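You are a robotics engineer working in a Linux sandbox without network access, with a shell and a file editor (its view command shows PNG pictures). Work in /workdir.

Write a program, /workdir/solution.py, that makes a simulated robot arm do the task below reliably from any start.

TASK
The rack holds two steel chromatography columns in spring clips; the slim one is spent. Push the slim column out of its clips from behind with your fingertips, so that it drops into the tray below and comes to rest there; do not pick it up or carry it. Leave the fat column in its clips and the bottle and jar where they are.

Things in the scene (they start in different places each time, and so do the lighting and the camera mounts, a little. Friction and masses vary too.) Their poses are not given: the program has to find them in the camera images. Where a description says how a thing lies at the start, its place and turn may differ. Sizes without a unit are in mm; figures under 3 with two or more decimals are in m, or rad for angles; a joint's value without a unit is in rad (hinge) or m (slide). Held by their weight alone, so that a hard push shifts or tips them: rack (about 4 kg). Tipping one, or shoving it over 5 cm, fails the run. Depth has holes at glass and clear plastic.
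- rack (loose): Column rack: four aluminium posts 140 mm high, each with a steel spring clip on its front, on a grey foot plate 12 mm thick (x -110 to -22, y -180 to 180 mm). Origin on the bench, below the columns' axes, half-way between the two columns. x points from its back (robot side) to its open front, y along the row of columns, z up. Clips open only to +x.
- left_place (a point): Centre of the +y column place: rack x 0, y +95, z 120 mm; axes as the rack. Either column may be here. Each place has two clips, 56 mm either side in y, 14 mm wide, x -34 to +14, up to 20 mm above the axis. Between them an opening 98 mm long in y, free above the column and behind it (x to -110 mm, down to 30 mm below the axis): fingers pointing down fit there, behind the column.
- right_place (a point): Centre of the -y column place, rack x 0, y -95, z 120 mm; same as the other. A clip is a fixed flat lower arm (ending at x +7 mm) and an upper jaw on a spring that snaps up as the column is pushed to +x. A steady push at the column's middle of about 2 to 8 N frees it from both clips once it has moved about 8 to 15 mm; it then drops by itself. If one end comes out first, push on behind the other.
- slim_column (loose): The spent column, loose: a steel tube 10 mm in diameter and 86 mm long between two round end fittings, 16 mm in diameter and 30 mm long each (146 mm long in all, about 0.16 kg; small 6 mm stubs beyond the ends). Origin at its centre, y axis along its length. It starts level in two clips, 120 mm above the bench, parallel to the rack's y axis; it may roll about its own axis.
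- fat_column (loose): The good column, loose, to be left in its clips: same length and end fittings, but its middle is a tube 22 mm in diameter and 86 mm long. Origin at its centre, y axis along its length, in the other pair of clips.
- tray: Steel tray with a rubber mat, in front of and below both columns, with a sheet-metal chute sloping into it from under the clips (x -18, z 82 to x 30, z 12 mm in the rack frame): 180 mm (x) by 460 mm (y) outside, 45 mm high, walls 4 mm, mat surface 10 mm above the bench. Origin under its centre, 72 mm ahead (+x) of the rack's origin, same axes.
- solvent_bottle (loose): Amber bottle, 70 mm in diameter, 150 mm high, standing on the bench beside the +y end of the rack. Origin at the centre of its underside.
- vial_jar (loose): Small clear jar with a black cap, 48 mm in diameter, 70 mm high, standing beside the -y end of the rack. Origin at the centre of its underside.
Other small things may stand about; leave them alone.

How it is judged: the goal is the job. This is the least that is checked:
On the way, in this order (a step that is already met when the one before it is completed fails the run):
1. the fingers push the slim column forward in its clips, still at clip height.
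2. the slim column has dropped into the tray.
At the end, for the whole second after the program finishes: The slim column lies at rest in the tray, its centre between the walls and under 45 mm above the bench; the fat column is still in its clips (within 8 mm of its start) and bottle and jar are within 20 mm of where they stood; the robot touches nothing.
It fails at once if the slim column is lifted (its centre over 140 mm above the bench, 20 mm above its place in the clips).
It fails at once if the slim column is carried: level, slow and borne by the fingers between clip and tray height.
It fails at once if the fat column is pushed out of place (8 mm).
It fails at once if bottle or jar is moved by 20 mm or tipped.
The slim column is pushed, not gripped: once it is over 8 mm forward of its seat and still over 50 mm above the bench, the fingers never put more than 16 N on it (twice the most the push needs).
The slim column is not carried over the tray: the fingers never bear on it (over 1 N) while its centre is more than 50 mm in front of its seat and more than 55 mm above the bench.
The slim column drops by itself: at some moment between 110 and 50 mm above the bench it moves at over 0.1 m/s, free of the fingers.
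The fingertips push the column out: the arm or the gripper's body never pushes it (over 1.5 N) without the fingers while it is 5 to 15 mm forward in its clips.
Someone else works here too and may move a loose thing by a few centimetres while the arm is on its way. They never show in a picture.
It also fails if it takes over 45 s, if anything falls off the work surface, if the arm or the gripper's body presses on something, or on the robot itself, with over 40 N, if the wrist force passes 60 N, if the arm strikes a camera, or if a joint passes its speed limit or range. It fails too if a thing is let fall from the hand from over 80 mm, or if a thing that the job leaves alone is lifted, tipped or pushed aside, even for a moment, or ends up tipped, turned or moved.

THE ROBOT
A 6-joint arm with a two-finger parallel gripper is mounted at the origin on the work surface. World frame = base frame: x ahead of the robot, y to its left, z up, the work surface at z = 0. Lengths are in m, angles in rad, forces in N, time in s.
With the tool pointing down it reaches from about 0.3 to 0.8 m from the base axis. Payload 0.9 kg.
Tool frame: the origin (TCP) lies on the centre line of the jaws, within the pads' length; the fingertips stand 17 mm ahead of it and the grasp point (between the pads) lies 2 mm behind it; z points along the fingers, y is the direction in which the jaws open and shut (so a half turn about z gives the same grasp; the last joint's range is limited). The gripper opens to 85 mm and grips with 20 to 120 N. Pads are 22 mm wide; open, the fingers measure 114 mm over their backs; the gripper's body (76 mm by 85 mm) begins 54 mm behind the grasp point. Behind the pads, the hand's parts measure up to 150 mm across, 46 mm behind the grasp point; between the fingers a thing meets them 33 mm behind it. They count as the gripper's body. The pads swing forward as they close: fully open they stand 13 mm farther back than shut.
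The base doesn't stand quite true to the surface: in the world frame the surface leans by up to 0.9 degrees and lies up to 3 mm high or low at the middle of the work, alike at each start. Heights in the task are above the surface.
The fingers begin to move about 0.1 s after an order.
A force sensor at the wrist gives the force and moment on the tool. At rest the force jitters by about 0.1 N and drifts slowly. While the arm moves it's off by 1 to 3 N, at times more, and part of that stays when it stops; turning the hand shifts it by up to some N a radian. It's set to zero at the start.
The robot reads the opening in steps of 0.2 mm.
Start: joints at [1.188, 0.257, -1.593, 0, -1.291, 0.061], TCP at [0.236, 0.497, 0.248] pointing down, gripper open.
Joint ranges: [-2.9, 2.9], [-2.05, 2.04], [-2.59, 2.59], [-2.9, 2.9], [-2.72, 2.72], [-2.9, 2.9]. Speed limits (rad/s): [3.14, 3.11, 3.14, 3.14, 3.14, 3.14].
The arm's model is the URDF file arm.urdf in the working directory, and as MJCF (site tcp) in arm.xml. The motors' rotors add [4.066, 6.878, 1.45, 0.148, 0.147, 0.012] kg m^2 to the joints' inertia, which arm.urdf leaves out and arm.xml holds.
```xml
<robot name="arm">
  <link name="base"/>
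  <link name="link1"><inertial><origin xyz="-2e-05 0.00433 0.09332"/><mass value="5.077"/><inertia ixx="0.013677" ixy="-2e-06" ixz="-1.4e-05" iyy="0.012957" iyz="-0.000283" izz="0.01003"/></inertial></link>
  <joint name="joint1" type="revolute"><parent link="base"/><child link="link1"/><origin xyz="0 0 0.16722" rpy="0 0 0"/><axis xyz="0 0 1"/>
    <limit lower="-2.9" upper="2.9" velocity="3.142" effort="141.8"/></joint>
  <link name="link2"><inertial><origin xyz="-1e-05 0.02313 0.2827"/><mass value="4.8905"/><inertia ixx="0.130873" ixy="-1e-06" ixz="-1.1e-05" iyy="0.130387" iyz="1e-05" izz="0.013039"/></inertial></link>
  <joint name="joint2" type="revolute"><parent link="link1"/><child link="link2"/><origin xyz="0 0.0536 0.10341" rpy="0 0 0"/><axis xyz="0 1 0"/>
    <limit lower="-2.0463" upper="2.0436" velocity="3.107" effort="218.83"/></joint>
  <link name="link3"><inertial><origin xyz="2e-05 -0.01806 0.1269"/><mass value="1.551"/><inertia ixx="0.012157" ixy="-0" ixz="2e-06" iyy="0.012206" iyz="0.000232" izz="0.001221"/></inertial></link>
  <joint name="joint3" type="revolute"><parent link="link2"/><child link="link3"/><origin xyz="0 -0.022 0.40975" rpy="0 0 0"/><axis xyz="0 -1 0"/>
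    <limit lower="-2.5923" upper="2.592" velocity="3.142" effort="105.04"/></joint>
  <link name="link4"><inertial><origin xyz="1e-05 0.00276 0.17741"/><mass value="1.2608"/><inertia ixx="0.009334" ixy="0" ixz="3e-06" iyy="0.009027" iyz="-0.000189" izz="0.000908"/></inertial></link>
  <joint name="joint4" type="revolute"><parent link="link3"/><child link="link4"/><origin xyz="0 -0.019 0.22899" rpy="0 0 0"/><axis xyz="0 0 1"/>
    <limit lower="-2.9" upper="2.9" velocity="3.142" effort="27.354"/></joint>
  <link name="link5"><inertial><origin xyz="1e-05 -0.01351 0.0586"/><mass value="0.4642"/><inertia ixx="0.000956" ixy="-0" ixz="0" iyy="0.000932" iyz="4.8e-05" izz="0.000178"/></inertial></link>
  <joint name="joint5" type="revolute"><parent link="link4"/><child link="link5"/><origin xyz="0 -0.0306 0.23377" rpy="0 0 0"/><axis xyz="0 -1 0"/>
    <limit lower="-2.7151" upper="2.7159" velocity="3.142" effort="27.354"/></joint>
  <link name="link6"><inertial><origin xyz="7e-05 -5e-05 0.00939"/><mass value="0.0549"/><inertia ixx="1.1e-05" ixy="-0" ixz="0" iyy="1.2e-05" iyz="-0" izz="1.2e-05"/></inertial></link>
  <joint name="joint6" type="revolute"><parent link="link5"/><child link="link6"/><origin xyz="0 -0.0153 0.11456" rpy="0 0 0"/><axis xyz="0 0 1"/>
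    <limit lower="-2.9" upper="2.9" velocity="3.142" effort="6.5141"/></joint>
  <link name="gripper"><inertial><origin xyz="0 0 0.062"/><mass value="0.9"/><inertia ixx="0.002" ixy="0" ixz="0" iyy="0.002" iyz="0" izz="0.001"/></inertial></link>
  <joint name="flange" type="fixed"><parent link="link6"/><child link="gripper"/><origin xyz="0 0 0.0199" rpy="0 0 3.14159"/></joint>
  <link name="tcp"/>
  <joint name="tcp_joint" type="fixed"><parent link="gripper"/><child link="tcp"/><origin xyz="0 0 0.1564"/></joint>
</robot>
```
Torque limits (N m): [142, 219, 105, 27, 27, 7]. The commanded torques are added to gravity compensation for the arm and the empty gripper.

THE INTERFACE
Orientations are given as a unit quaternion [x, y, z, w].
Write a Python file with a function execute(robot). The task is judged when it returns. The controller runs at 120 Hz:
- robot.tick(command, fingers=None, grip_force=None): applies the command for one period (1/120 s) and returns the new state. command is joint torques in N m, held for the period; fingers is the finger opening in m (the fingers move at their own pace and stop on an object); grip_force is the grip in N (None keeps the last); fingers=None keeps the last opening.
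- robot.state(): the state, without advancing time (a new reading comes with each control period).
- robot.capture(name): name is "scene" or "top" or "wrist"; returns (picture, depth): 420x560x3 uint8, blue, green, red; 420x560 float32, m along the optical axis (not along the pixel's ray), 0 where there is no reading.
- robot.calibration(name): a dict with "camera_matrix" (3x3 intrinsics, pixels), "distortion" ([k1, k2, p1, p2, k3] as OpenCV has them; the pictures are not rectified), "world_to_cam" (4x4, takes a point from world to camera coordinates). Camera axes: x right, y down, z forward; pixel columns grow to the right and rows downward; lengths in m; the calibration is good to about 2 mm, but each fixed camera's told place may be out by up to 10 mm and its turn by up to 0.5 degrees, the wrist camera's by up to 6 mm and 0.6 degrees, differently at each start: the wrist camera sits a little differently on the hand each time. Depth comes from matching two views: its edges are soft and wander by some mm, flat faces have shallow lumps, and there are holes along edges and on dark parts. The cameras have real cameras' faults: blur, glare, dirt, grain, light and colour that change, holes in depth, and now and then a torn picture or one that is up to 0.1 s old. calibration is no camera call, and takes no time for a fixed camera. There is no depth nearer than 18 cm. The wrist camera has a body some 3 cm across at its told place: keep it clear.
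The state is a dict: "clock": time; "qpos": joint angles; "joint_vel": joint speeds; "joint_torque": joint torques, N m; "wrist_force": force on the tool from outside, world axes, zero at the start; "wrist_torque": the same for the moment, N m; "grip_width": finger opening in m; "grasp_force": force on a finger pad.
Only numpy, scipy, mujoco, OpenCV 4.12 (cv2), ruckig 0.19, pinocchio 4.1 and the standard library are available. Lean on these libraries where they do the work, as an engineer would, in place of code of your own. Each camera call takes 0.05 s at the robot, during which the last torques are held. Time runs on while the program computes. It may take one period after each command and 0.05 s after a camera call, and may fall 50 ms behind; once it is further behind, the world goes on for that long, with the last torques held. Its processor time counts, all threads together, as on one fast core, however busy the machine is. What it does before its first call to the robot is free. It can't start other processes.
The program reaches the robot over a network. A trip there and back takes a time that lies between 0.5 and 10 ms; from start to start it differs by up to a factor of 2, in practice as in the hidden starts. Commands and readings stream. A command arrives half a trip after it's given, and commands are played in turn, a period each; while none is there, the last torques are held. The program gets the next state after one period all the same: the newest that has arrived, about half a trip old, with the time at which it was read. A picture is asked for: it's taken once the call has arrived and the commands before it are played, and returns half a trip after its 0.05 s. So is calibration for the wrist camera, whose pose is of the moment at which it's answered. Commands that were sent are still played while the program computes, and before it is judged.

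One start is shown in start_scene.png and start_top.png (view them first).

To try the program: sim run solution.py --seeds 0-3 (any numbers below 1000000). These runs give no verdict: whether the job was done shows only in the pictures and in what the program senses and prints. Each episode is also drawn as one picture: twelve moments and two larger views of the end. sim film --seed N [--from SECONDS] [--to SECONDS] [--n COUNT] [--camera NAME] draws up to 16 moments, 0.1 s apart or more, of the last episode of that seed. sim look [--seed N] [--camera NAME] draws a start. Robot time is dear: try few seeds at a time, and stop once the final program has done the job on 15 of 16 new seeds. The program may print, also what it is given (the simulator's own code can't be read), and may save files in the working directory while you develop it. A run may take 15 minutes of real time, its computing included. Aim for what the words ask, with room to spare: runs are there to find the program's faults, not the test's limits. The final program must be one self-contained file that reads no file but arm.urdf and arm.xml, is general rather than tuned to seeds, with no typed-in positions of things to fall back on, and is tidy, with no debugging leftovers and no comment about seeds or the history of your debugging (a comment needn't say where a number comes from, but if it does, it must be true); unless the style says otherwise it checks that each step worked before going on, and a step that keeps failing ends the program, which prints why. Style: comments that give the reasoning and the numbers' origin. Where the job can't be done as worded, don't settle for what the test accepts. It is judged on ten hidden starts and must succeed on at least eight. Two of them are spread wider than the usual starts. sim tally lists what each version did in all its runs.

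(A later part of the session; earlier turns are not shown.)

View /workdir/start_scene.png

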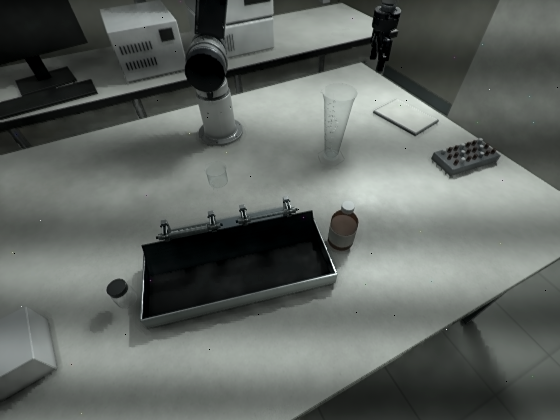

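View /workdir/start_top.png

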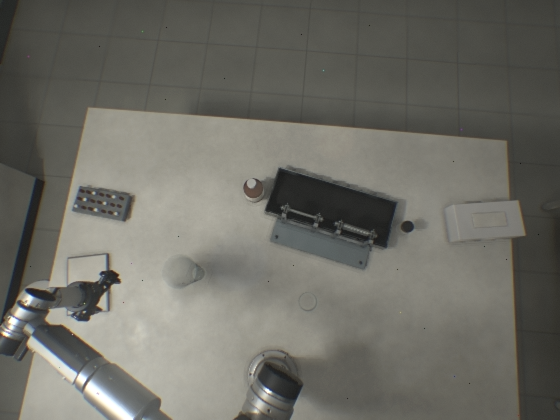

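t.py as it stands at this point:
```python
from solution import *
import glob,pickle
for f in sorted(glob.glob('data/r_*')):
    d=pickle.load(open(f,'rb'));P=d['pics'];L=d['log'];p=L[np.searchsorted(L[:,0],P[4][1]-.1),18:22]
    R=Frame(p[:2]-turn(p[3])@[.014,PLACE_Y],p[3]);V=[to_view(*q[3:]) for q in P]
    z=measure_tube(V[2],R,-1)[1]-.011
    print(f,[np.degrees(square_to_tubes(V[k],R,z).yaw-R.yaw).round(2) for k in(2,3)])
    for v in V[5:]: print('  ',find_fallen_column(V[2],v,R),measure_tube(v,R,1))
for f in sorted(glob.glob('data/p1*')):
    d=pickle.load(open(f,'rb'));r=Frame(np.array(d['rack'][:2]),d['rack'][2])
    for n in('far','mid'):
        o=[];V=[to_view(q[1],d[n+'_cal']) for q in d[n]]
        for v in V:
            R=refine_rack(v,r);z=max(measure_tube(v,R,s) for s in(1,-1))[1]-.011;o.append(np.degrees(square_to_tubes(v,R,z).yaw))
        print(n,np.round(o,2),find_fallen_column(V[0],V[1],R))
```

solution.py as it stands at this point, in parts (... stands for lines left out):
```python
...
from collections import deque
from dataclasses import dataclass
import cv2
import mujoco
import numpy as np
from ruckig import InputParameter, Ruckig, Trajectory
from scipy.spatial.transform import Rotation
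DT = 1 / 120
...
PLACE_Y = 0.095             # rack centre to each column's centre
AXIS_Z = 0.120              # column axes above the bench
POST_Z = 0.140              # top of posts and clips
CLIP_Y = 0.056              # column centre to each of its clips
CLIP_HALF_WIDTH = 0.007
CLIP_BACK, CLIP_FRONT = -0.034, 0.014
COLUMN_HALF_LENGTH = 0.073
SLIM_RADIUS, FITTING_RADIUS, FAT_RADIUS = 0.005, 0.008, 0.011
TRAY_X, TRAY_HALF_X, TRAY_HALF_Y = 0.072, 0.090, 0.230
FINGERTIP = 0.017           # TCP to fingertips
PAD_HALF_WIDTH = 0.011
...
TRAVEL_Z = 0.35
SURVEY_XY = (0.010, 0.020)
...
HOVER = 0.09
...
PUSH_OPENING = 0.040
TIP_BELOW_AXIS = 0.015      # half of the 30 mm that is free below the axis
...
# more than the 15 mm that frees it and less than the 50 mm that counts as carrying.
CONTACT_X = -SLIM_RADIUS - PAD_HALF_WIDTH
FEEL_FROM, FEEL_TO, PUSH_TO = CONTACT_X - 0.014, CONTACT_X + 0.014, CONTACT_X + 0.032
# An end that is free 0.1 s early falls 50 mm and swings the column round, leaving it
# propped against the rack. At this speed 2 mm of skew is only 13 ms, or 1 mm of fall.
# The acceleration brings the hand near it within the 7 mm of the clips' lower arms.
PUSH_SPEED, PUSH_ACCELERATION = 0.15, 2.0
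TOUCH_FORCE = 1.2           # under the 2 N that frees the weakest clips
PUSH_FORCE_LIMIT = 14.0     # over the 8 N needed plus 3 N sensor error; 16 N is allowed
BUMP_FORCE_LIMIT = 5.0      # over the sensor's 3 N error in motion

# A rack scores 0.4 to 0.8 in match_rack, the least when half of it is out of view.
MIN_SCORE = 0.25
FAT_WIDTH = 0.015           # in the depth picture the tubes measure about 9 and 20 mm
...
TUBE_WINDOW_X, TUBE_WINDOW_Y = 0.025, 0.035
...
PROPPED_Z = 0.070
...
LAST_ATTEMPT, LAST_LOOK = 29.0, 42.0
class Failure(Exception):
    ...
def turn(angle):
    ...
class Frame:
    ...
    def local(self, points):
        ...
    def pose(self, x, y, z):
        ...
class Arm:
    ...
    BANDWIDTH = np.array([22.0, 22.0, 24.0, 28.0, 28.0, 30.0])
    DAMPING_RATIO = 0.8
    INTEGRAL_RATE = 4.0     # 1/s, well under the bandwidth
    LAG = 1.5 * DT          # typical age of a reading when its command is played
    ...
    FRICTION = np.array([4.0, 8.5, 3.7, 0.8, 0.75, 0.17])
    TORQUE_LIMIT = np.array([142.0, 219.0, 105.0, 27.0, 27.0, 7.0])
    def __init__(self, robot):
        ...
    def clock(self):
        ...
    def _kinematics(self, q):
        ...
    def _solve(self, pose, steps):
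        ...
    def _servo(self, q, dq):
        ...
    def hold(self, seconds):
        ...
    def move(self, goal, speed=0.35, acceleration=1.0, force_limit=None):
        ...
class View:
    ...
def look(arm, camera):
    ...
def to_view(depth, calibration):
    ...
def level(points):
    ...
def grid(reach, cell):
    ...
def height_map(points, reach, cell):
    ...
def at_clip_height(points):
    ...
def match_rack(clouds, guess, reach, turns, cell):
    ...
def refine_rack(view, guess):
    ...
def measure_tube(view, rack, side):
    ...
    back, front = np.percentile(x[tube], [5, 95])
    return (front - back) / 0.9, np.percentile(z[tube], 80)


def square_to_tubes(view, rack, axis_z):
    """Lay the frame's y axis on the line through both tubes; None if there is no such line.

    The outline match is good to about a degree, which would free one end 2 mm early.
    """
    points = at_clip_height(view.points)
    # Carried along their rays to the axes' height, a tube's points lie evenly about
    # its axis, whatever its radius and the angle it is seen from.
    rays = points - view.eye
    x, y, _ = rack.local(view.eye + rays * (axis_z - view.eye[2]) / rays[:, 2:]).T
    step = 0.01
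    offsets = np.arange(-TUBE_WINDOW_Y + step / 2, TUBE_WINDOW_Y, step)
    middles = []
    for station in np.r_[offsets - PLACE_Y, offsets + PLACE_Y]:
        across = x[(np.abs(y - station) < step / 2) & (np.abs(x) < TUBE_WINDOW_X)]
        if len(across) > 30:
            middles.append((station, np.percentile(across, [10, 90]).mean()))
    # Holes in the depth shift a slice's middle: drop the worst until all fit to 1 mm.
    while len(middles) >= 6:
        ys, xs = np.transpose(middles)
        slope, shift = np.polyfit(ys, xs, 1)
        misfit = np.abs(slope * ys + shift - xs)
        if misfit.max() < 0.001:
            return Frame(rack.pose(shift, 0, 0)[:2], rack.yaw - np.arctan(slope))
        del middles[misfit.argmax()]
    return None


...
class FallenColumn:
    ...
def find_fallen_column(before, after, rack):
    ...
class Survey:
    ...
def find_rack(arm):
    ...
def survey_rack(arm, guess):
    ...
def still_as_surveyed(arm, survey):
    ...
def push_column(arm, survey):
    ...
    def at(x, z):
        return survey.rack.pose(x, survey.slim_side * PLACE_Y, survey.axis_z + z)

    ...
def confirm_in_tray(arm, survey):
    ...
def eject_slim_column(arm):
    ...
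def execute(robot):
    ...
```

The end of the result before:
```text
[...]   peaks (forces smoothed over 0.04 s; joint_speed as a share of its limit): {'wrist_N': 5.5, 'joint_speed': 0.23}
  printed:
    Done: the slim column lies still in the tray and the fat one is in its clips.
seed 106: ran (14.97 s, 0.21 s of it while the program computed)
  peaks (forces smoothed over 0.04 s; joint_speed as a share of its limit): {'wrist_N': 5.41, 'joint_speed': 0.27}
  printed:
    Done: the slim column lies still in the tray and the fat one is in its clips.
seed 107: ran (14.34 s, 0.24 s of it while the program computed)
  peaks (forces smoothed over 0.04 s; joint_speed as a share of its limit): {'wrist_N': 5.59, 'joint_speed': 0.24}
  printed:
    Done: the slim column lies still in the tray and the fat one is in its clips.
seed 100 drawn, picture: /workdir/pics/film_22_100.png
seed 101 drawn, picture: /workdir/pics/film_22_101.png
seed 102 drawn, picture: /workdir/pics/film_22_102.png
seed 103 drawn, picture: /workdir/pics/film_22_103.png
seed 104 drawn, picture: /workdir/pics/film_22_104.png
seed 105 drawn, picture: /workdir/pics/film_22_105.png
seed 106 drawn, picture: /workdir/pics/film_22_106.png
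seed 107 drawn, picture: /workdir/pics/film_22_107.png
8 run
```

```bash
cd /workdir; cat > sheet.py <<'E'
import cv2,numpy as np,sys
T=[]
for f in sys.argv[1:]:
    a=cv2.imread(f);t=np.hstack([np.vstack([a[:225,:300],a[450:675,900:]]),a[675:1125,:600]]);cv2.putText(t,f[-7:-4],(400,430),0,1,(0,255,255),2);T.append(t)
cv2.imwrite('v.png',np.vstack([np.hstack(T[i:i+2]) for i in range(0,len(T),2)]))
E
python3 sheet.py pics/film_22_10*.png
```

View /workdir/v.png

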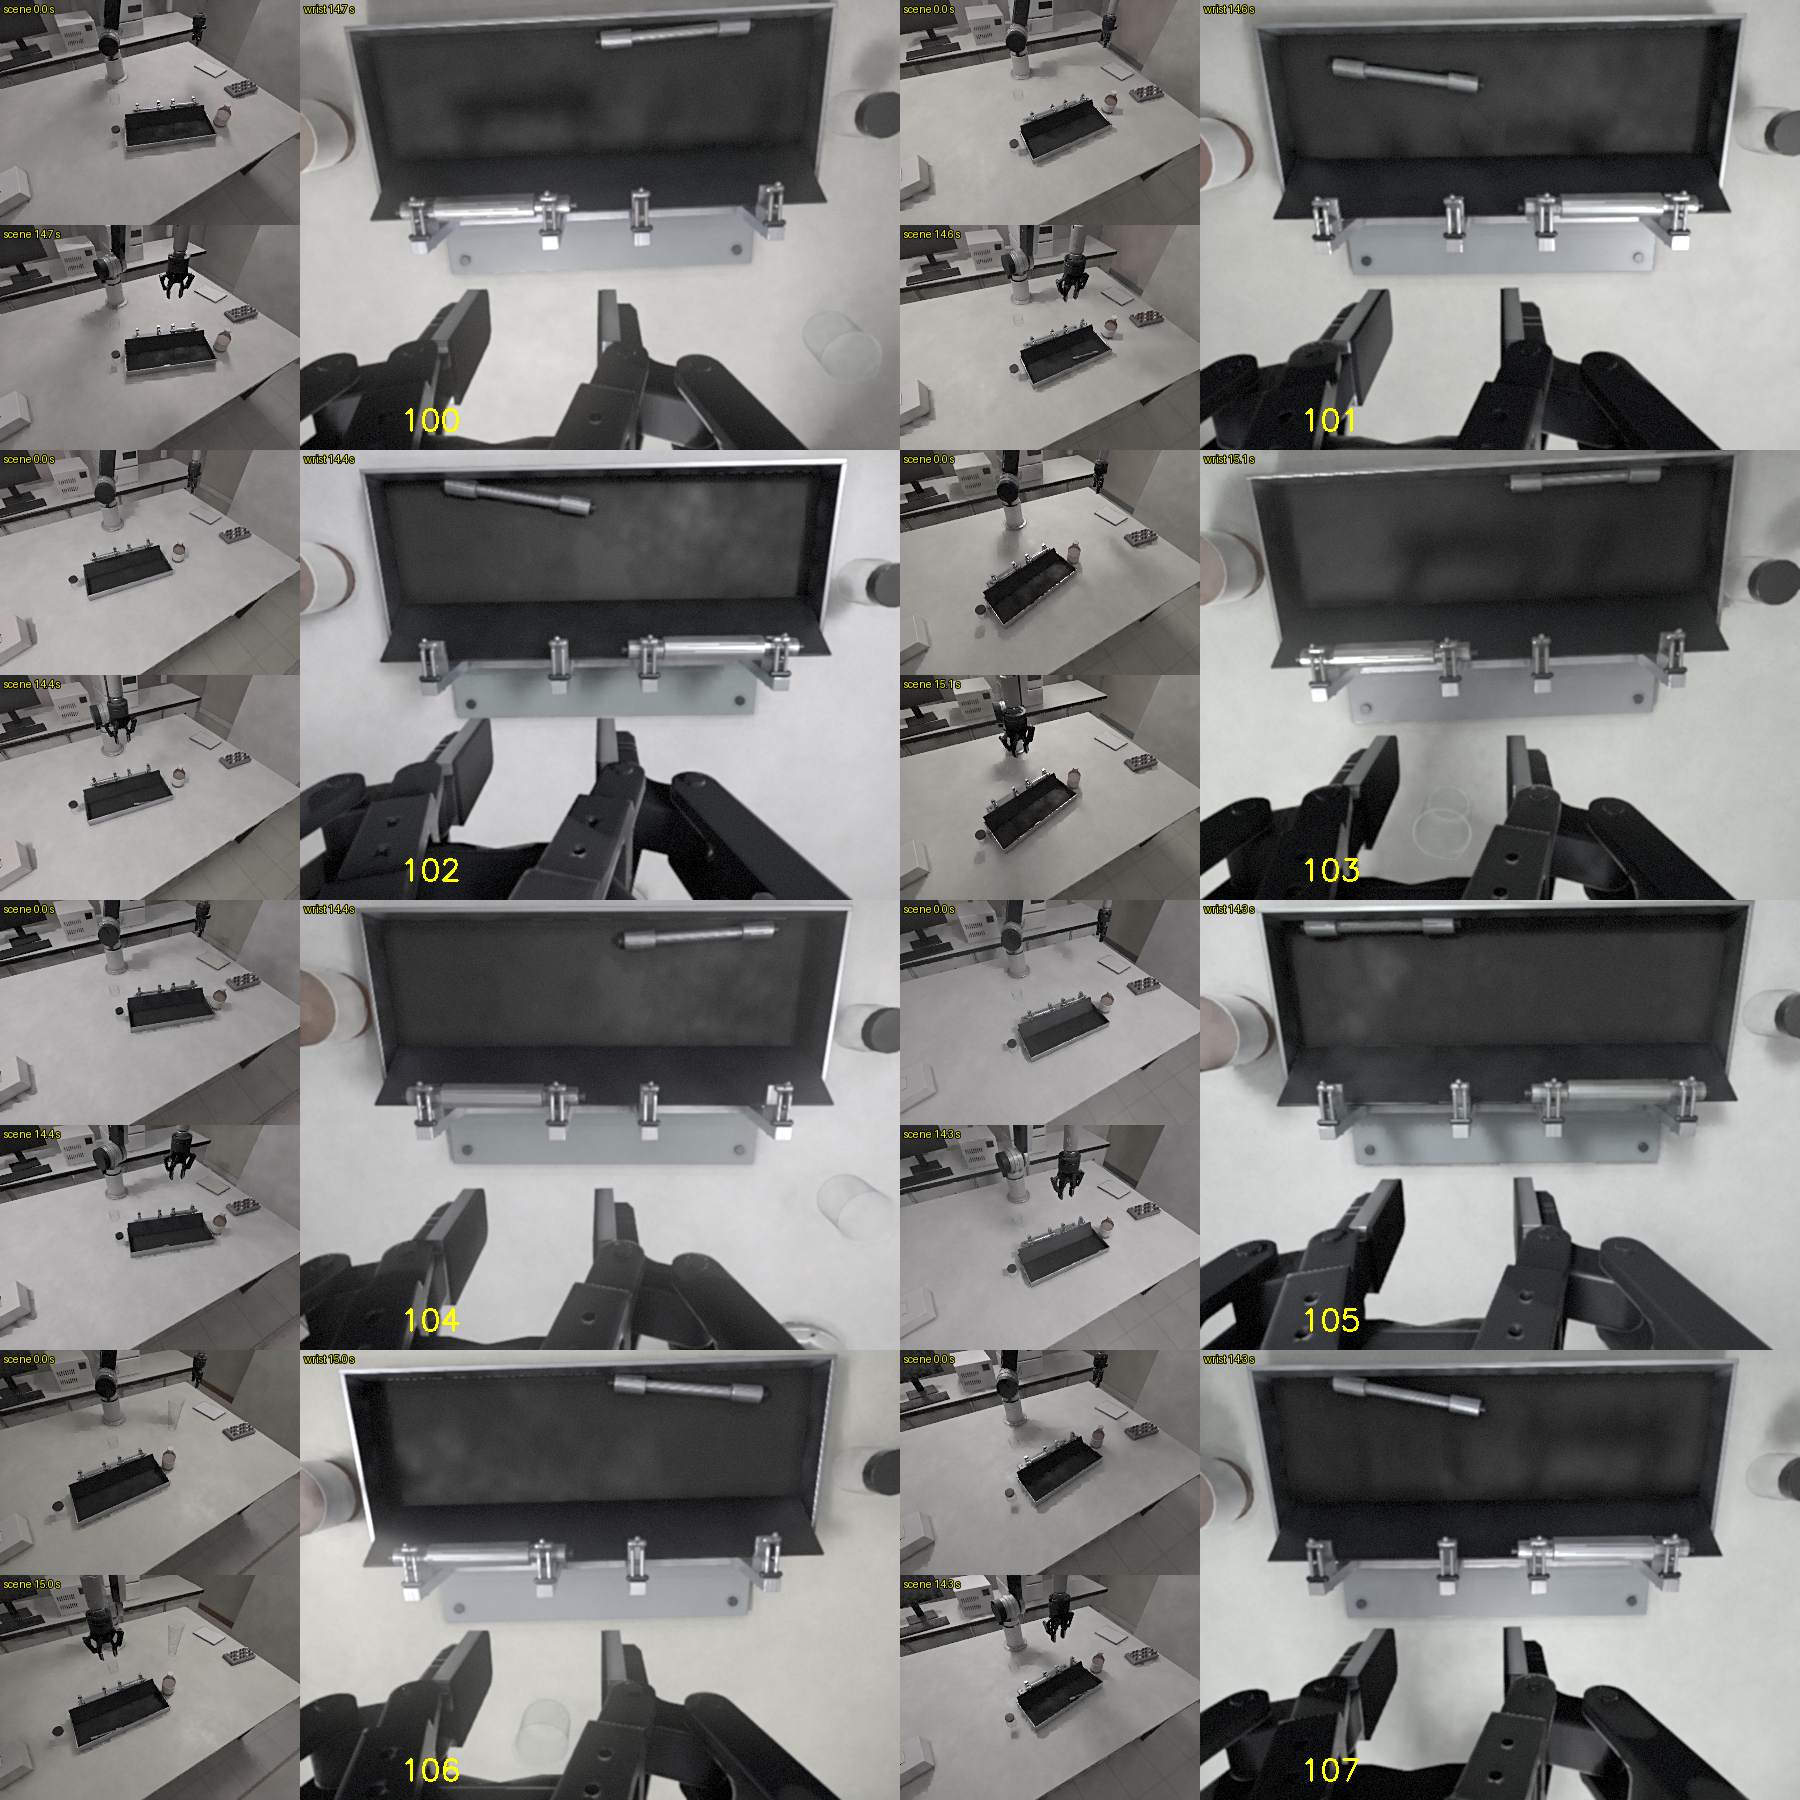

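```bash
cd /workdir; cat > t.py <<'E'
from solution import *
import glob,pickle
rng=np.random.default_rng(0)
def mv(P,c,d,a): return np.c_[(P[:,:2]-c)@turn(a).T+c+d,P[:,2]]
w=[];v=[]
for f in glob.glob('data/r_*'):
    P=pickle.load(open(f,'rb'))['pics'];V=[to_view(*q[3:]) for q in P[:3]];C=[level(x.points) for x in V[:2]]
    go=lambda C:match_rack(C,Frame(np.array([.5,0]),0),.4,np.radians(np.arange(-75,76,3)),.005)
    R,_=go(C);F=refine_rack(V[2],R)
    for _ in range(5):
        d=rng.uniform(-.15,.15,2);a=rng.uniform(-.7,.7);r,s=go([mv(c,R.xy,d,a) for c in C]);w.append((np.linalg.norm(r.xy-R.xy-d),abs(r.yaw-R.yaw-a),-s))
        d=rng.uniform(-.05,.05,2);a=rng.uniform(-.25,.25);r=refine_rack(View(mv(V[2].points,F.xy,d,a),V[2].eye),F);v.append((np.linalg.norm(r.xy-F.xy-d),abs(r.yaw-F.yaw-a)))
print('coarse worst',np.max(w,0),'shove worst',np.max(v,0))
class Rb:
    def state(s): return {'qpos':[1.188,.257,-1.593,0,-1.291,.061]}
a=Arm(Rb());bad=[]
for x in(.36,.45,.6,.7,.74):
  for y in(-.25,0,.25):
    for yaw in(-.8,0,.8):
      R=Frame(np.array([x,y]),yaw)
      for p in [R.pose(*SURVEY_XY,TRAVEL_Z)]+[R.pose(X,s*PLACE_Y,.122) for s in(1,-1) for X in(FEEL_FROM,PUSH_TO)]:
        q,_,e=a._solve(p,30)
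        if e>1e-4 or np.any(abs(q)>a.model.jnt_range[:,1]-.05): bad.append((x,y,yaw));break
print('unreachable',bad)
E
python3 t.py; sim run solution.py --seeds 108-115; python3 sheet.py $(for s in $(seq 108 115); do ls pics/film_*_$s.png; done); sim tally
```

View /workdir/v.png

```text
coarse worst [ 0.0061028   0.06107499 -0.42296511] shove worst [0.00192893 0.01331553]
unreachable [(0.74, -0.25, -0.8), (0.74, -0.25, 0.8), (0.74, 0.25, -0.8), (0.74, 0.25, 0)]
seed 108: ran (14.63 s, 0.23 s of it while the program computed)
  peaks (forces smoothed over 0.04 s; joint_speed as a share of its limit): {'wrist_N': 5.32, 'joint_speed': 0.21}
  printed:
    Done: the slim column lies still in the tray and the fat one is in its clips.
seed 109: ran (14.41 s, 0.23 s of it while the program computed)
  peaks (forces smoothed over 0.04 s; joint_speed as a share of its limit): {'wrist_N': 5.44, 'joint_speed': 0.3}
  printed:
    Done: the slim column lies still in the tray and the fat one is in its clips.
seed 110: ran (14.73 s, 0.23 s of it while the program computed)
  peaks (forces smoothed over 0.04 s; joint_speed as a share of its limit): {'wrist_N': 5.57, 'joint_speed': 0.22}
  printed:
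    Done: the slim column lies still in the tray and the fat one is in its clips.
seed 111: ran (14.44 s, 0.2 s of it while the program computed)
  peaks (forces smoothed over 0.04 s; joint_speed as a share of its limit): {'wrist_N': 5.75, 'joint_speed': 0.24}
  printed:
    Done: the slim column lies still in the tray and the fat one is in its clips.
seed 112: ran (14.67 s, 0.23 s of it while the program computed)
  peaks (forces smoothed over 0.04 s; joint_speed as a share of its limit): {'wrist_N': 5.23, 'joint_speed': 0.27}
  printed:
    Done: the slim column lies still in the tray and the fat one is in its clips.
seed 113: ran (14.44 s, 0.23 s of it while the program computed)
  peaks (forces smoothed over 0.04 s; joint_speed as a share of its limit): {'wrist_N': 5.69, 'joint_speed': 0.25}
  printed:
    Done: the slim column lies still in the tray and the fat one is in its clips.
seed 114: ran (14.86 s, 0.17 s of it while the program computed)
  peaks (forces smoothed over 0.04 s; joint_speed as a share of its limit): {'wrist_N': 5.61, 'joint_speed': 0.27}
  printed:
    Done: the slim column lies still in the tray and the fat one is in its clips.
seed 115: ran (13.93 s, 0.22 s of it while the program computed)
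  peaks (forces smoothed over 0.04 s; joint_speed as a share of its limit): {'wrist_N': 5.72, 'joint_speed': 0.23}
  printed:
    Done: the slim column lies still in the tray and the fat one is in its clips.
seed 108 drawn, picture: /workdir/pics/film_30_108.png
seed 109 drawn, picture: /workdir/pics/film_30_109.png
seed 110 drawn, picture: /workdir/pics/film_30_110.png
seed 111 drawn, picture: /workdir/pics/film_30_111.png
seed 112 drawn, picture: /workdir/pics/film_30_112.png
seed 113 drawn, picture: /workdir/pics/film_30_113.png
seed 114 drawn, picture: /workdir/pics/film_30_114.png
seed 115 drawn, picture: /workdir/pics/film_30_115.png
8 run
version 1, probe0.py: 4 runs, on seeds 0-3; peak wrist force 0 N, highest fall 0 mm, largest shift of a thing to be left alone 0 mm
version 2, probe1.py: 3 runs, on seeds 4-6; peak wrist force 1 N, highest fall 0 mm, largest shift of a thing to be left alone 0 mm
version 3, probe2.py: 3 runs, on seeds 0-2; peak wrist force 4 N, highest fall 31 mm, largest shift of a thing to be left alone 0 mm
version 4, dbg.py: 2 runs, on seeds 0,2; peak wrist force 6 N, highest fall 73 mm, largest shift of a thing to be left alone 0 mm
version 5, skew.py: 2 runs, on seeds 3-4; peak wrist force 8 N, highest fall 42 mm, largest shift of a thing to be left alone 0 mm
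version 6, solution.py as it stands: 16 runs, on seeds 100-115; peak wrist force 6 N, highest fall 81 mm, largest shift of a thing to be left alone 0 mm
```

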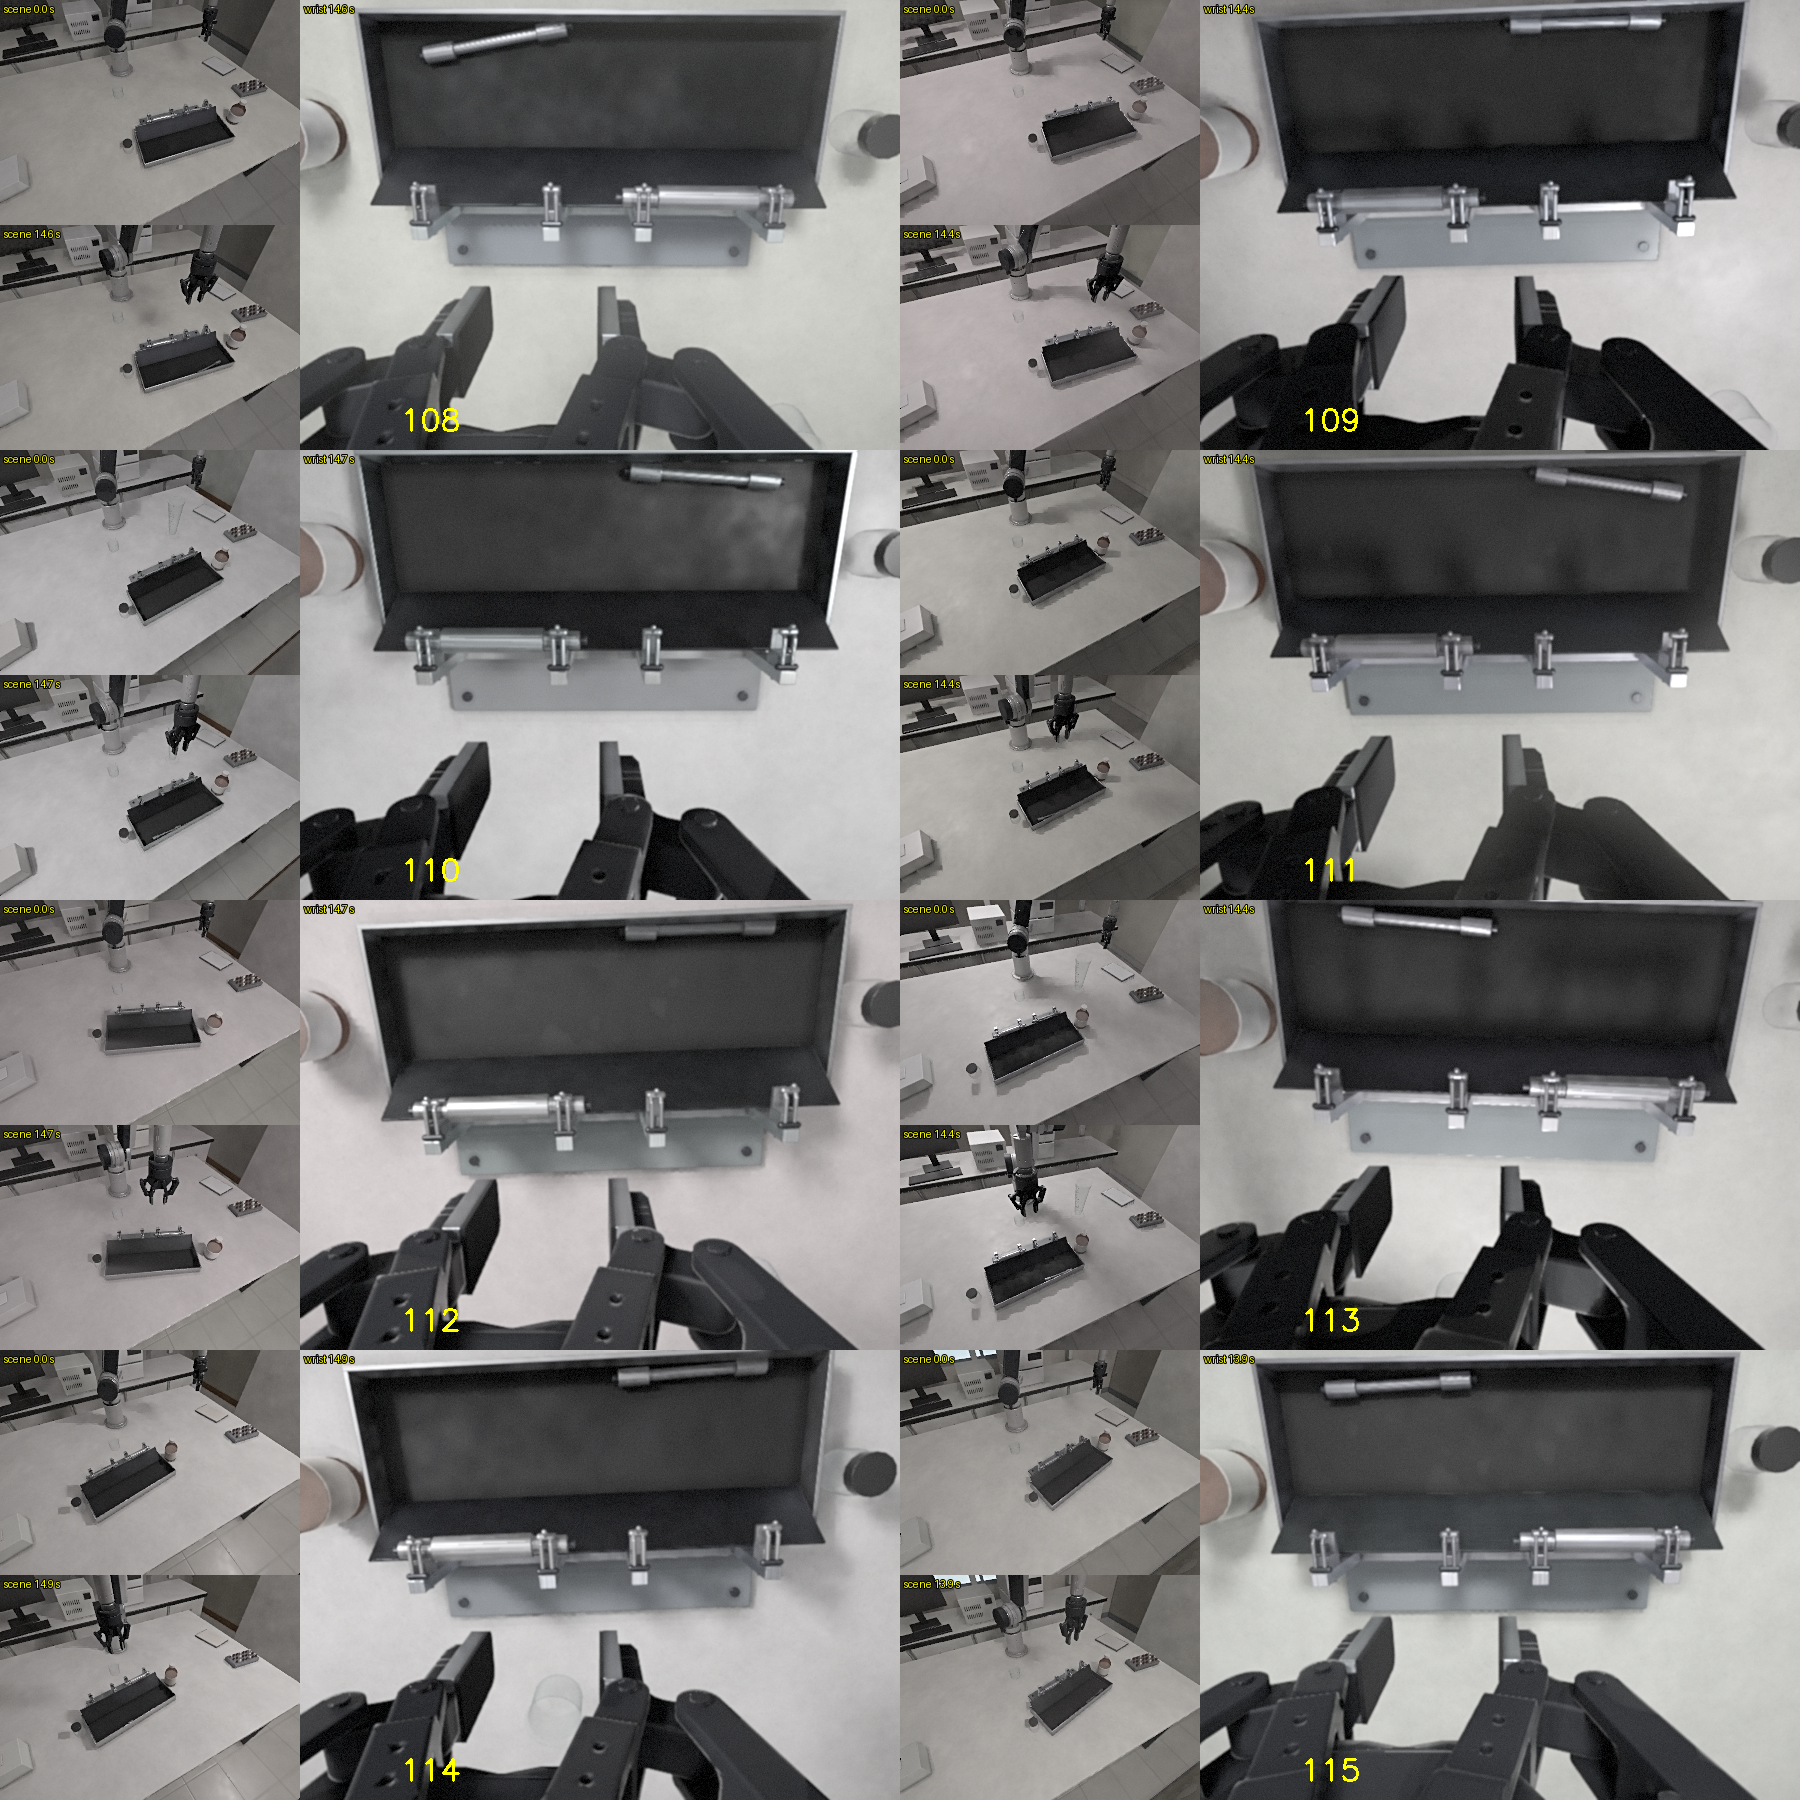

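```bash
cd /workdir; cat > toy.py <<'E'
import mujoco,numpy as np
from ruckig import InputParameter,Ruckig,Trajectory
from multiprocessing import Pool
def build(mu,k,skew,dy,tip):
    clips=''
    for s,kk in zip((1,-1),k):
        y=s*.056
        clips+=f'''<geom type="box" size=".0145 .007 .002" pos="-.0075 {y} .110"/><geom type="box" size=".006 .007 .07" pos="-.028 {y} .07"/><geom type="box" size=".006 .007 .006" pos="-.0142 {y} .118"/>
        <body pos="-.02 {y} .134" gravcomp="1"><joint axis="0 -1 0" stiffness="{.12*kk}" springref="-.25" range="0 .8" damping=".0005" armature="2e-6"/><geom type="capsule" size=".003" fromto=".0275 -.005 -.006 .0275 .005 -.006" mass=".004"/></body>'''
    a=np.arctan2(70,48)
    return mujoco.MjModel.from_xml_string(f'''<mujoco><compiler angle="radian"/><option timestep=".0005" cone="elliptic" integrator="implicitfast"/><default><geom contype="0" conaffinity="1" friction="{mu} .005 .0001" solref=".004 1"/></default><worldbody>
    <body name="c" pos="0 0 .12"><freejoint/><geom contype="1" type="cylinder" size=".005" fromto="0 -.043 0 0 .043 0" mass=".055"/>
    <geom contype="1" type="cylinder" size=".008" fromto="0 .043 0 0 .073 0" mass=".05"/><geom contype="1" type="cylinder" size=".008" fromto="0 -.043 0 0 -.073 0" mass=".05"/><geom contype="1" type="capsule" size=".003" fromto="0 -.076 0 0 .076 0" mass=".003"/></body>
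    <body pos="-.017 {dy} {.14-tip}" euler="0 0 {skew}" gravcomp="1"><joint name="h" type="slide" axis="1 0 0"/><geom type="box" size=".011 .0035 .02" pos="0 .0235 0" mass="5" friction=".8"/><geom type="box" size=".011 .0035 .02" pos="0 -.0235 0" mass="5" friction=".8"/></body>
    {clips}<geom type="box" size=".0424 .226 .001" pos=".005 0 .0465" euler="0 {a} 0"/><geom type="box" size=".09 .23 .005" pos=".072 0 .005" friction="1 .01 .001" condim="6"/>
    <geom type="box" size=".002 .23 .0225" pos=".16 0 .0225"/><geom type="box" size=".09 .002 .0225" pos=".072 .228 .0225"/><geom type="box" size=".09 .002 .0225" pos=".072 -.228 .0225"/><geom type="plane" size="1 1 1"/>
    </worldbody></mujoco>''')
def run(a):
    v,acc,deg,seed,dist=a;r=np.random.default_rng(seed)
    m=build(r.uniform(.25,.6),r.uniform(.9,1.1,2),np.radians(deg),r.uniform(-.005,.005),r.uniform(.009,.016));d=mujoco.MjData(m)
    i=InputParameter(1);i.current_position=[0];i.target_position=[dist+.001];i.max_velocity=[v];i.max_acceleration=[acc];i.max_jerk=[acc*20];T=Trajectory(1);Ruckig(1).calculate(i,T)
    z0=.12;fall=0
    while d.time<.012/v+1:
        (x,),(u,),_=T.at_time(min(max(d.time-.05,0),T.duration));d.qpos[7]=x;d.qvel[6]=u;mujoco.mj_step(m,d)
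        if d.ncon:z0=d.qpos[2]
        fall=max(fall,z0-d.qpos[2])
    return fall*1e3,d.qpos[2]>.04
if __name__=='__main__':
  with Pool(4) as p:
    for v in(.02,.05,.08,.11,.15,.2):
        o=''
        for deg in(0,.3,.6,1,1.5,2,2.5,3,4,5):
            R=np.array(p.map(run,[(v,2,deg,s,.03) for s in range(8)]));o+=' |%.1f: %2.0f-%2.0f p%d'%(deg,R[:,0].min(),R[:,0].max(),R[:,1].sum())
        print(v,o)
E
time python3 toy.py; sim tally solution.py
```

```text
0.02  |0.0: 85-98 p0 |0.3: 82-92 p0 |0.6: 59-81 p0 |1.0: 16-42 p0 |1.5:  0-54 p5 |2.0:  0-41 p7 |2.5:  0- 0 p8 |3.0:  0- 0 p8 |4.0:  0- 0 p8 |5.0:  0- 0 p8
0.05  |0.0: 86-97 p0 |0.3: 83-97 p0 |0.6: 78-83 p0 |1.0: 33-60 p0 |1.5:  0-35 p3 |2.0:  0-37 p6 |2.5:  0- 1 p8 |3.0:  0- 0 p8 |4.0:  0- 0 p8 |5.0:  0- 0 p8
0.08  |0.0: 87-98 p0 |0.3: 85-94 p0 |0.6: 80-83 p0 |1.0: 44-72 p0 |1.5: 14-43 p0 |2.0:  0-31 p5 |2.5:  0-37 p4 |3.0:  0-17 p7 |4.0:  0- 2 p8 |5.0:  0- 0 p8
0.11  |0.0: 90-100 p0 |0.3: 87-96 p0 |0.6: 77-87 p0 |1.0: 61-77 p0 |1.5: 27-63 p0 |2.0:  0-50 p4 |2.5:  0-40 p4 |3.0:  0-33 p3 |4.0:  0-18 p7 |5.0:  0-36 p6
0.15  |0.0: 95-100 p0 |0.3: 92-95 p0 |0.6: 78-92 p0 |1.0: 60-84 p0 |1.5: 57-78 p0 |2.0:  0-69 p1 |2.5:  0-60 p2 |3.0:  0-47 p4 |4.0:  4-20 p1 |5.0:  3-45 p2
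0.2  |0.0: 96-100 p0 |0.3: 88-99 p0 |0.6: 86-96 p0 |1.0: 79-91 p0 |1.5: 73-86 p0 |2.0: 54-78 p0 |2.5: 48-75 p0 |3.0:  0-67 p1 |4.0:  0-49 p6 |5.0:  0-30 p5
version 1, probe0.py: 4 runs, on seeds 0-3; peak wrist force 0 N, highest fall 0 mm, largest shift of a thing to be left alone 0 mm
version 2, probe1.py: 3 runs, on seeds 4-6; peak wrist force 1 N, highest fall 0 mm, largest shift of a thing to be left alone 0 mm
version 3, probe2.py: 3 runs, on seeds 0-2; peak wrist force 4 N, highest fall 31 mm, largest shift of a thing to be left alone 0 mm
version 4, dbg.py: 2 runs, on seeds 0,2; peak wrist force 6 N, highest fall 73 mm, largest shift of a thing to be left alone 0 mm
version 5, skew.py: 2 runs, on seeds 3-4; peak wrist force 8 N, highest fall 42 mm, largest shift of a thing to be left alone 0 mm
version 6, solution.py as it stands: 16 runs, on seeds 100-115; peak wrist force 6 N, highest fall 81 mm, largest shift of a thing to be left alone 0 mm

real	0m10.346s
user	0m38.313s
sys	0m0.184s
```

```bash
cd /workdir; cp ed_head.py e3.py; cat >> e3.py <<'E'
rep('''TOUCH_FORCE = 1.2 ''','''# A dead level column falls about 80 mm before it meets the chute. With the hand turned
# a little, one end leads by 1.6 mm and meets it sooner. The turn is more than the wrist
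# camera's 0.6 degree error, and the two together stay under the 1.5 degrees at which
# the column was still seen to land cleanly.
PUSH_SKEW = np.radians(0.8)
TOUCH_FORCE = 1.2 ''')
rep('''        return survey.rack.pose(x, survey.slim_side * PLACE_Y, survey.axis_z + z)
''','''        pose = survey.rack.pose(x, survey.slim_side * PLACE_Y, survey.axis_z + z)
        # The outer end leads, which sends the column toward the middle of the tray.
        pose[3] -= survey.slim_side * PUSH_SKEW
        return pose
''')
rep("The outline match is good to about a degree, which would free one end 2 mm early.","The outline match is good to about a degree only, which would swamp PUSH_SKEW.")
open('solution.py','w').write(s)
E
python3 e3.py; sim run solution.py --seeds 200-204 | grep -v -e drawn -e printed; sim tally | tail -1
```

```text
seed 200: ran (14.82 s, 0.22 s of it while the program computed)
  peaks (forces smoothed over 0.04 s; joint_speed as a share of its limit): {'wrist_N': 5.47, 'joint_speed': 0.24}
    Done: the slim column lies still in the tray and the fat one is in its clips.
seed 201: ran (15.0 s, 0.23 s of it while the program computed)
  peaks (forces smoothed over 0.04 s; joint_speed as a share of its limit): {'wrist_N': 5.18, 'joint_speed': 0.23}
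    Done: the slim column lies still in the tray and the fat one is in its clips.
seed 202: ran (15.08 s, 0.23 s of it while the program computed)
  peaks (forces smoothed over 0.04 s; joint_speed as a share of its limit): {'wrist_N': 5.6, 'joint_speed': 0.27}
    Done: the slim column lies still in the tray and the fat one is in its clips.
seed 203: ran (14.46 s, 0.23 s of it while the program computed)
  peaks (forces smoothed over 0.04 s; joint_speed as a share of its limit): {'wrist_N': 5.47, 'joint_speed': 0.26}
    Done: the slim column lies still in the tray and the fat one is in its clips.
seed 204: ran (14.66 s, 0.16 s of it while the program computed)
  peaks (forces smoothed over 0.04 s; joint_speed as a share of its limit): {'wrist_N': 5.44, 'joint_speed': 0.28}
    Done: the slim column lies still in the tray and the fat one is in its clips.
5 run
version 7, solution.py as it stands: 5 runs, on seeds 200-204; peak wrist force 6 N, highest fall 63 mm, largest shift of a thing to be left alone 0 mm
```

```bash
cd /workdir; sim run solution.py --seeds 205-215 | grep -v -e drawn -e printed; sim tally | tail -1
python3 - <<'E'
import cv2,numpy as np,glob
T=[]
for s in range(200,216):
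    a=cv2.imread(glob.glob(f'pics/film_*_{s}.png')[0]);t=cv2.resize(a[675:1025,:600],None,fx=.75,fy=.75);cv2.putText(t,str(s),(190,250),0,.8,(0,255,255),2);T.append(t)
cv2.imwrite('v.png',np.vstack([np.hstack(T[i:i+4]) for i in range(0,16,4)]))
E
```

View /workdir/v.png

```text
seed 205: ran (14.42 s, 0.23 s of it while the program computed)
  peaks (forces smoothed over 0.04 s; joint_speed as a share of its limit): {'wrist_N': 5.42, 'joint_speed': 0.25}
    Done: the slim column lies still in the tray and the fat one is in its clips.
seed 206: ran (14.49 s, 0.23 s of it while the program computed)
  peaks (forces smoothed over 0.04 s; joint_speed as a share of its limit): {'wrist_N': 5.4, 'joint_speed': 0.24}
    Done: the slim column lies still in the tray and the fat one is in its clips.
seed 207: ran (14.02 s, 0.23 s of it while the program computed)
  peaks (forces smoothed over 0.04 s; joint_speed as a share of its limit): {'wrist_N': 5.02, 'joint_speed': 0.24}
    Done: the slim column lies still in the tray and the fat one is in its clips.
seed 208: ran (14.52 s, 0.22 s of it while the program computed)
  peaks (forces smoothed over 0.04 s; joint_speed as a share of its limit): {'wrist_N': 5.65, 'joint_speed': 0.26}
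    Done: the slim column lies still in the tray and the fat one is in its clips.
seed 209: ran (14.34 s, 0.22 s of it while the program computed)
  peaks (forces smoothed over 0.04 s; joint_speed as a share of its limit): {'wrist_N': 5.32, 'joint_speed': 0.22}
    Done: the slim column lies still in the tray and the fat one is in its clips.
seed 210: ran (14.69 s, 0.15 s of it while the program computed)
  peaks (forces smoothed over 0.04 s; joint_speed as a share of its limit): {'wrist_N': 5.2, 'joint_speed': 0.27}
    Done: the slim column lies still in the tray and the fat one is in its clips.
seed 211: ran (14.43 s, 0.21 s of it while the program computed)
  peaks (forces smoothed over 0.04 s; joint_speed as a share of its limit): {'wrist_N': 5.38, 'joint_speed': 0.25}
    Done: the slim column lies still in the tray and the fat one is in its clips.
seed 212: ran (15.17 s, 0.24 s of it while the program computed)
  peaks (forces smoothed over 0.04 s; joint_speed as a share of its limit): {'wrist_N': 5.22, 'joint_speed': 0.27}
    Done: the slim column lies still in the tray and the fat one is in its clips.
seed 213: ran (14.64 s, 0.15 s of it while the program computed)
  peaks (forces smoothed over 0.04 s; joint_speed as a share of its limit): {'wrist_N': 5.34, 'joint_speed': 0.25}
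    Done: the slim column lies still in the tray and the fat one is in its clips.
seed 214: ran (14.18 s, 0.22 s of it while the program computed)
  peaks (forces smoothed over 0.04 s; joint_speed as a share of its limit): {'wrist_N': 5.67, 'joint_speed': 0.24}
    Done: the slim column lies still in the tray and the fat one is in its clips.
seed 215: ran (14.72 s, 0.1 s of it while the program computed)
  peaks (forces smoothed over 0.04 s; joint_speed as a share of its limit): {'wrist_N': 5.28, 'joint_speed': 0.26}
    Done: the slim column lies still in the tray and the fat one is in its clips.
11 run
version 7, solution.py as it stands: 16 runs, on seeds 200-215; peak wrist force 6 N, highest fall 78 mm, largest shift of a thing to be left alone 0 mm
```

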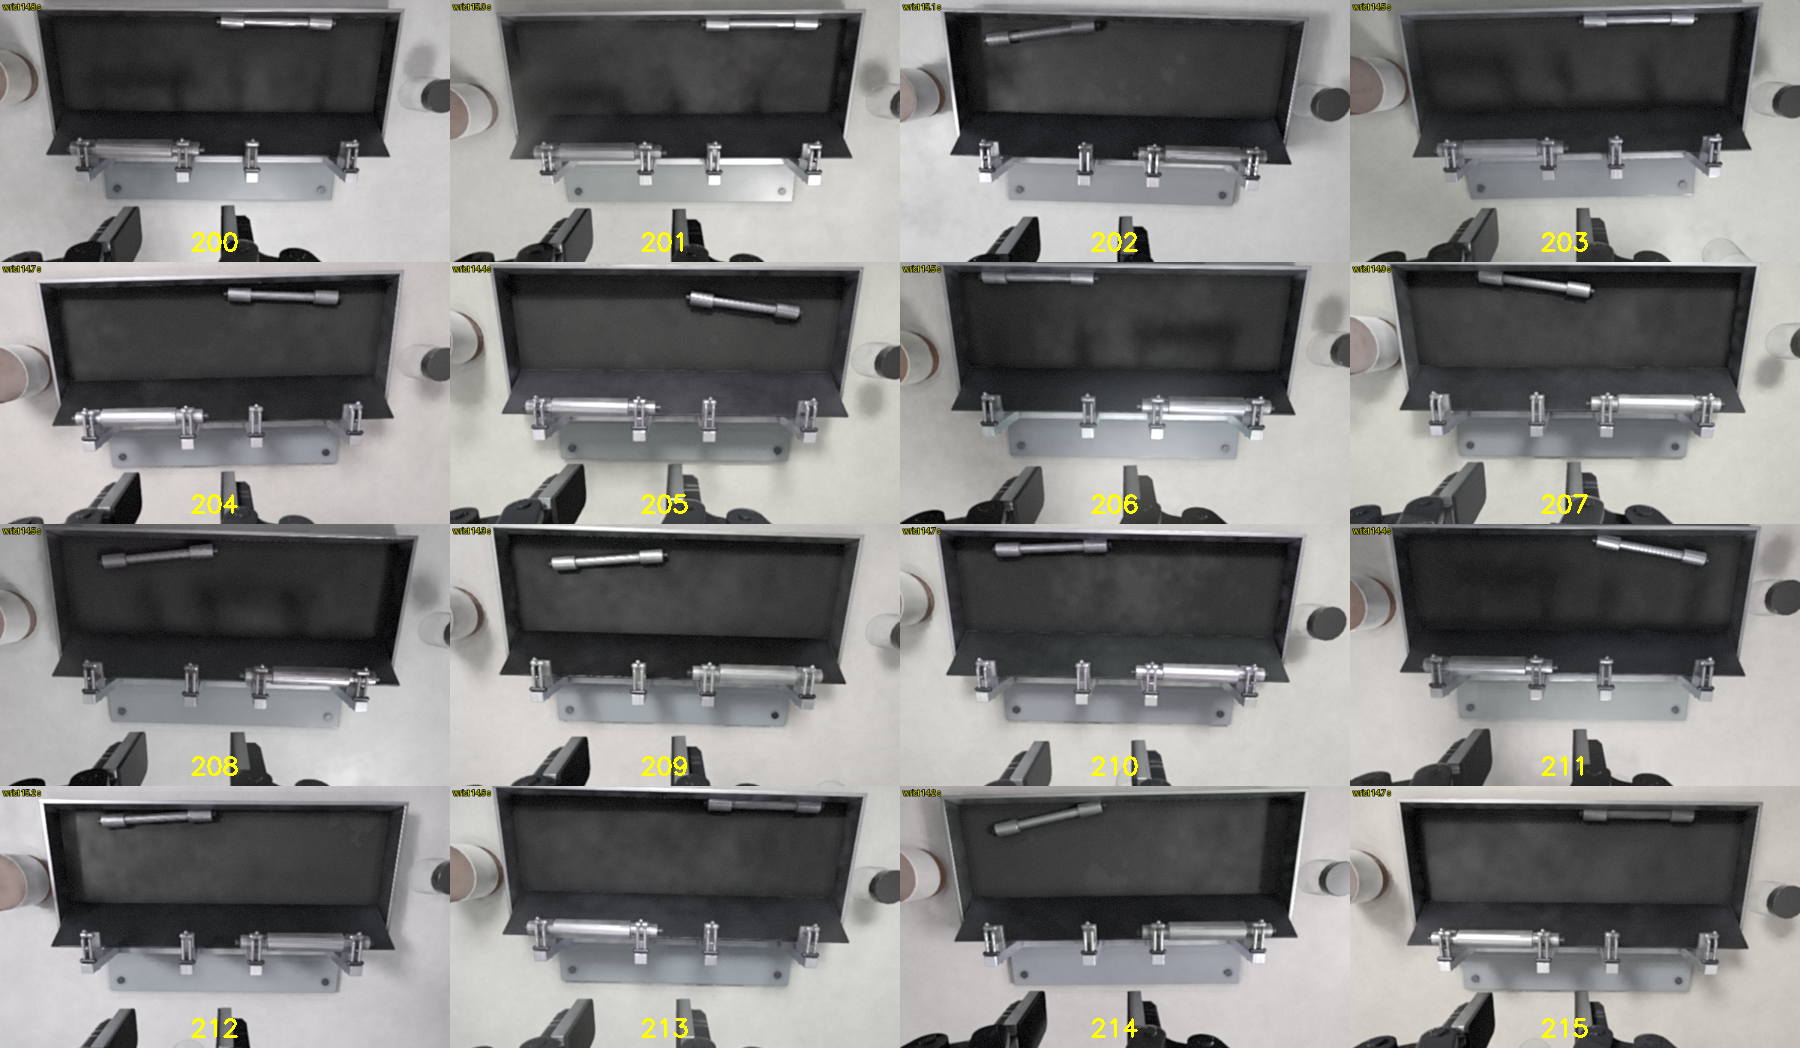

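```bash
cd /workdir; cp solution.py /tmp/tested.py
sed -i 's/# The outer end leads, which sends the column toward the middle of the tray\./# The turn is mirrored between the two places, so the outer end always leads./' solution.py
python3 -c "
import ast;print('code identical:',ast.dump(ast.parse(open('solution.py').read()))==ast.dump(ast.parse(open('/tmp/tested.py').read())))"; diff /tmp/tested.py solution.py
mkdir -p dev; mv base.py probe?.py dbg.py skew.py e2.py e3.py edit.py ed_head.py rec.txt sheet.py t.py toy.py viz.py v.png w.png data old dev/; rm -rf __pycache__; ls; grep -n -i -e seed -e debug solution.py
```

```text
code identical: True
455c455
<         # The outer end leads, which sends the column toward the middle of the tray.
---
>         # The turn is mirrored between the two places, so the outer end always leads.
arm.urdf
arm.xml
dev
pics
solution.py
start_scene.png
start_top.png
```

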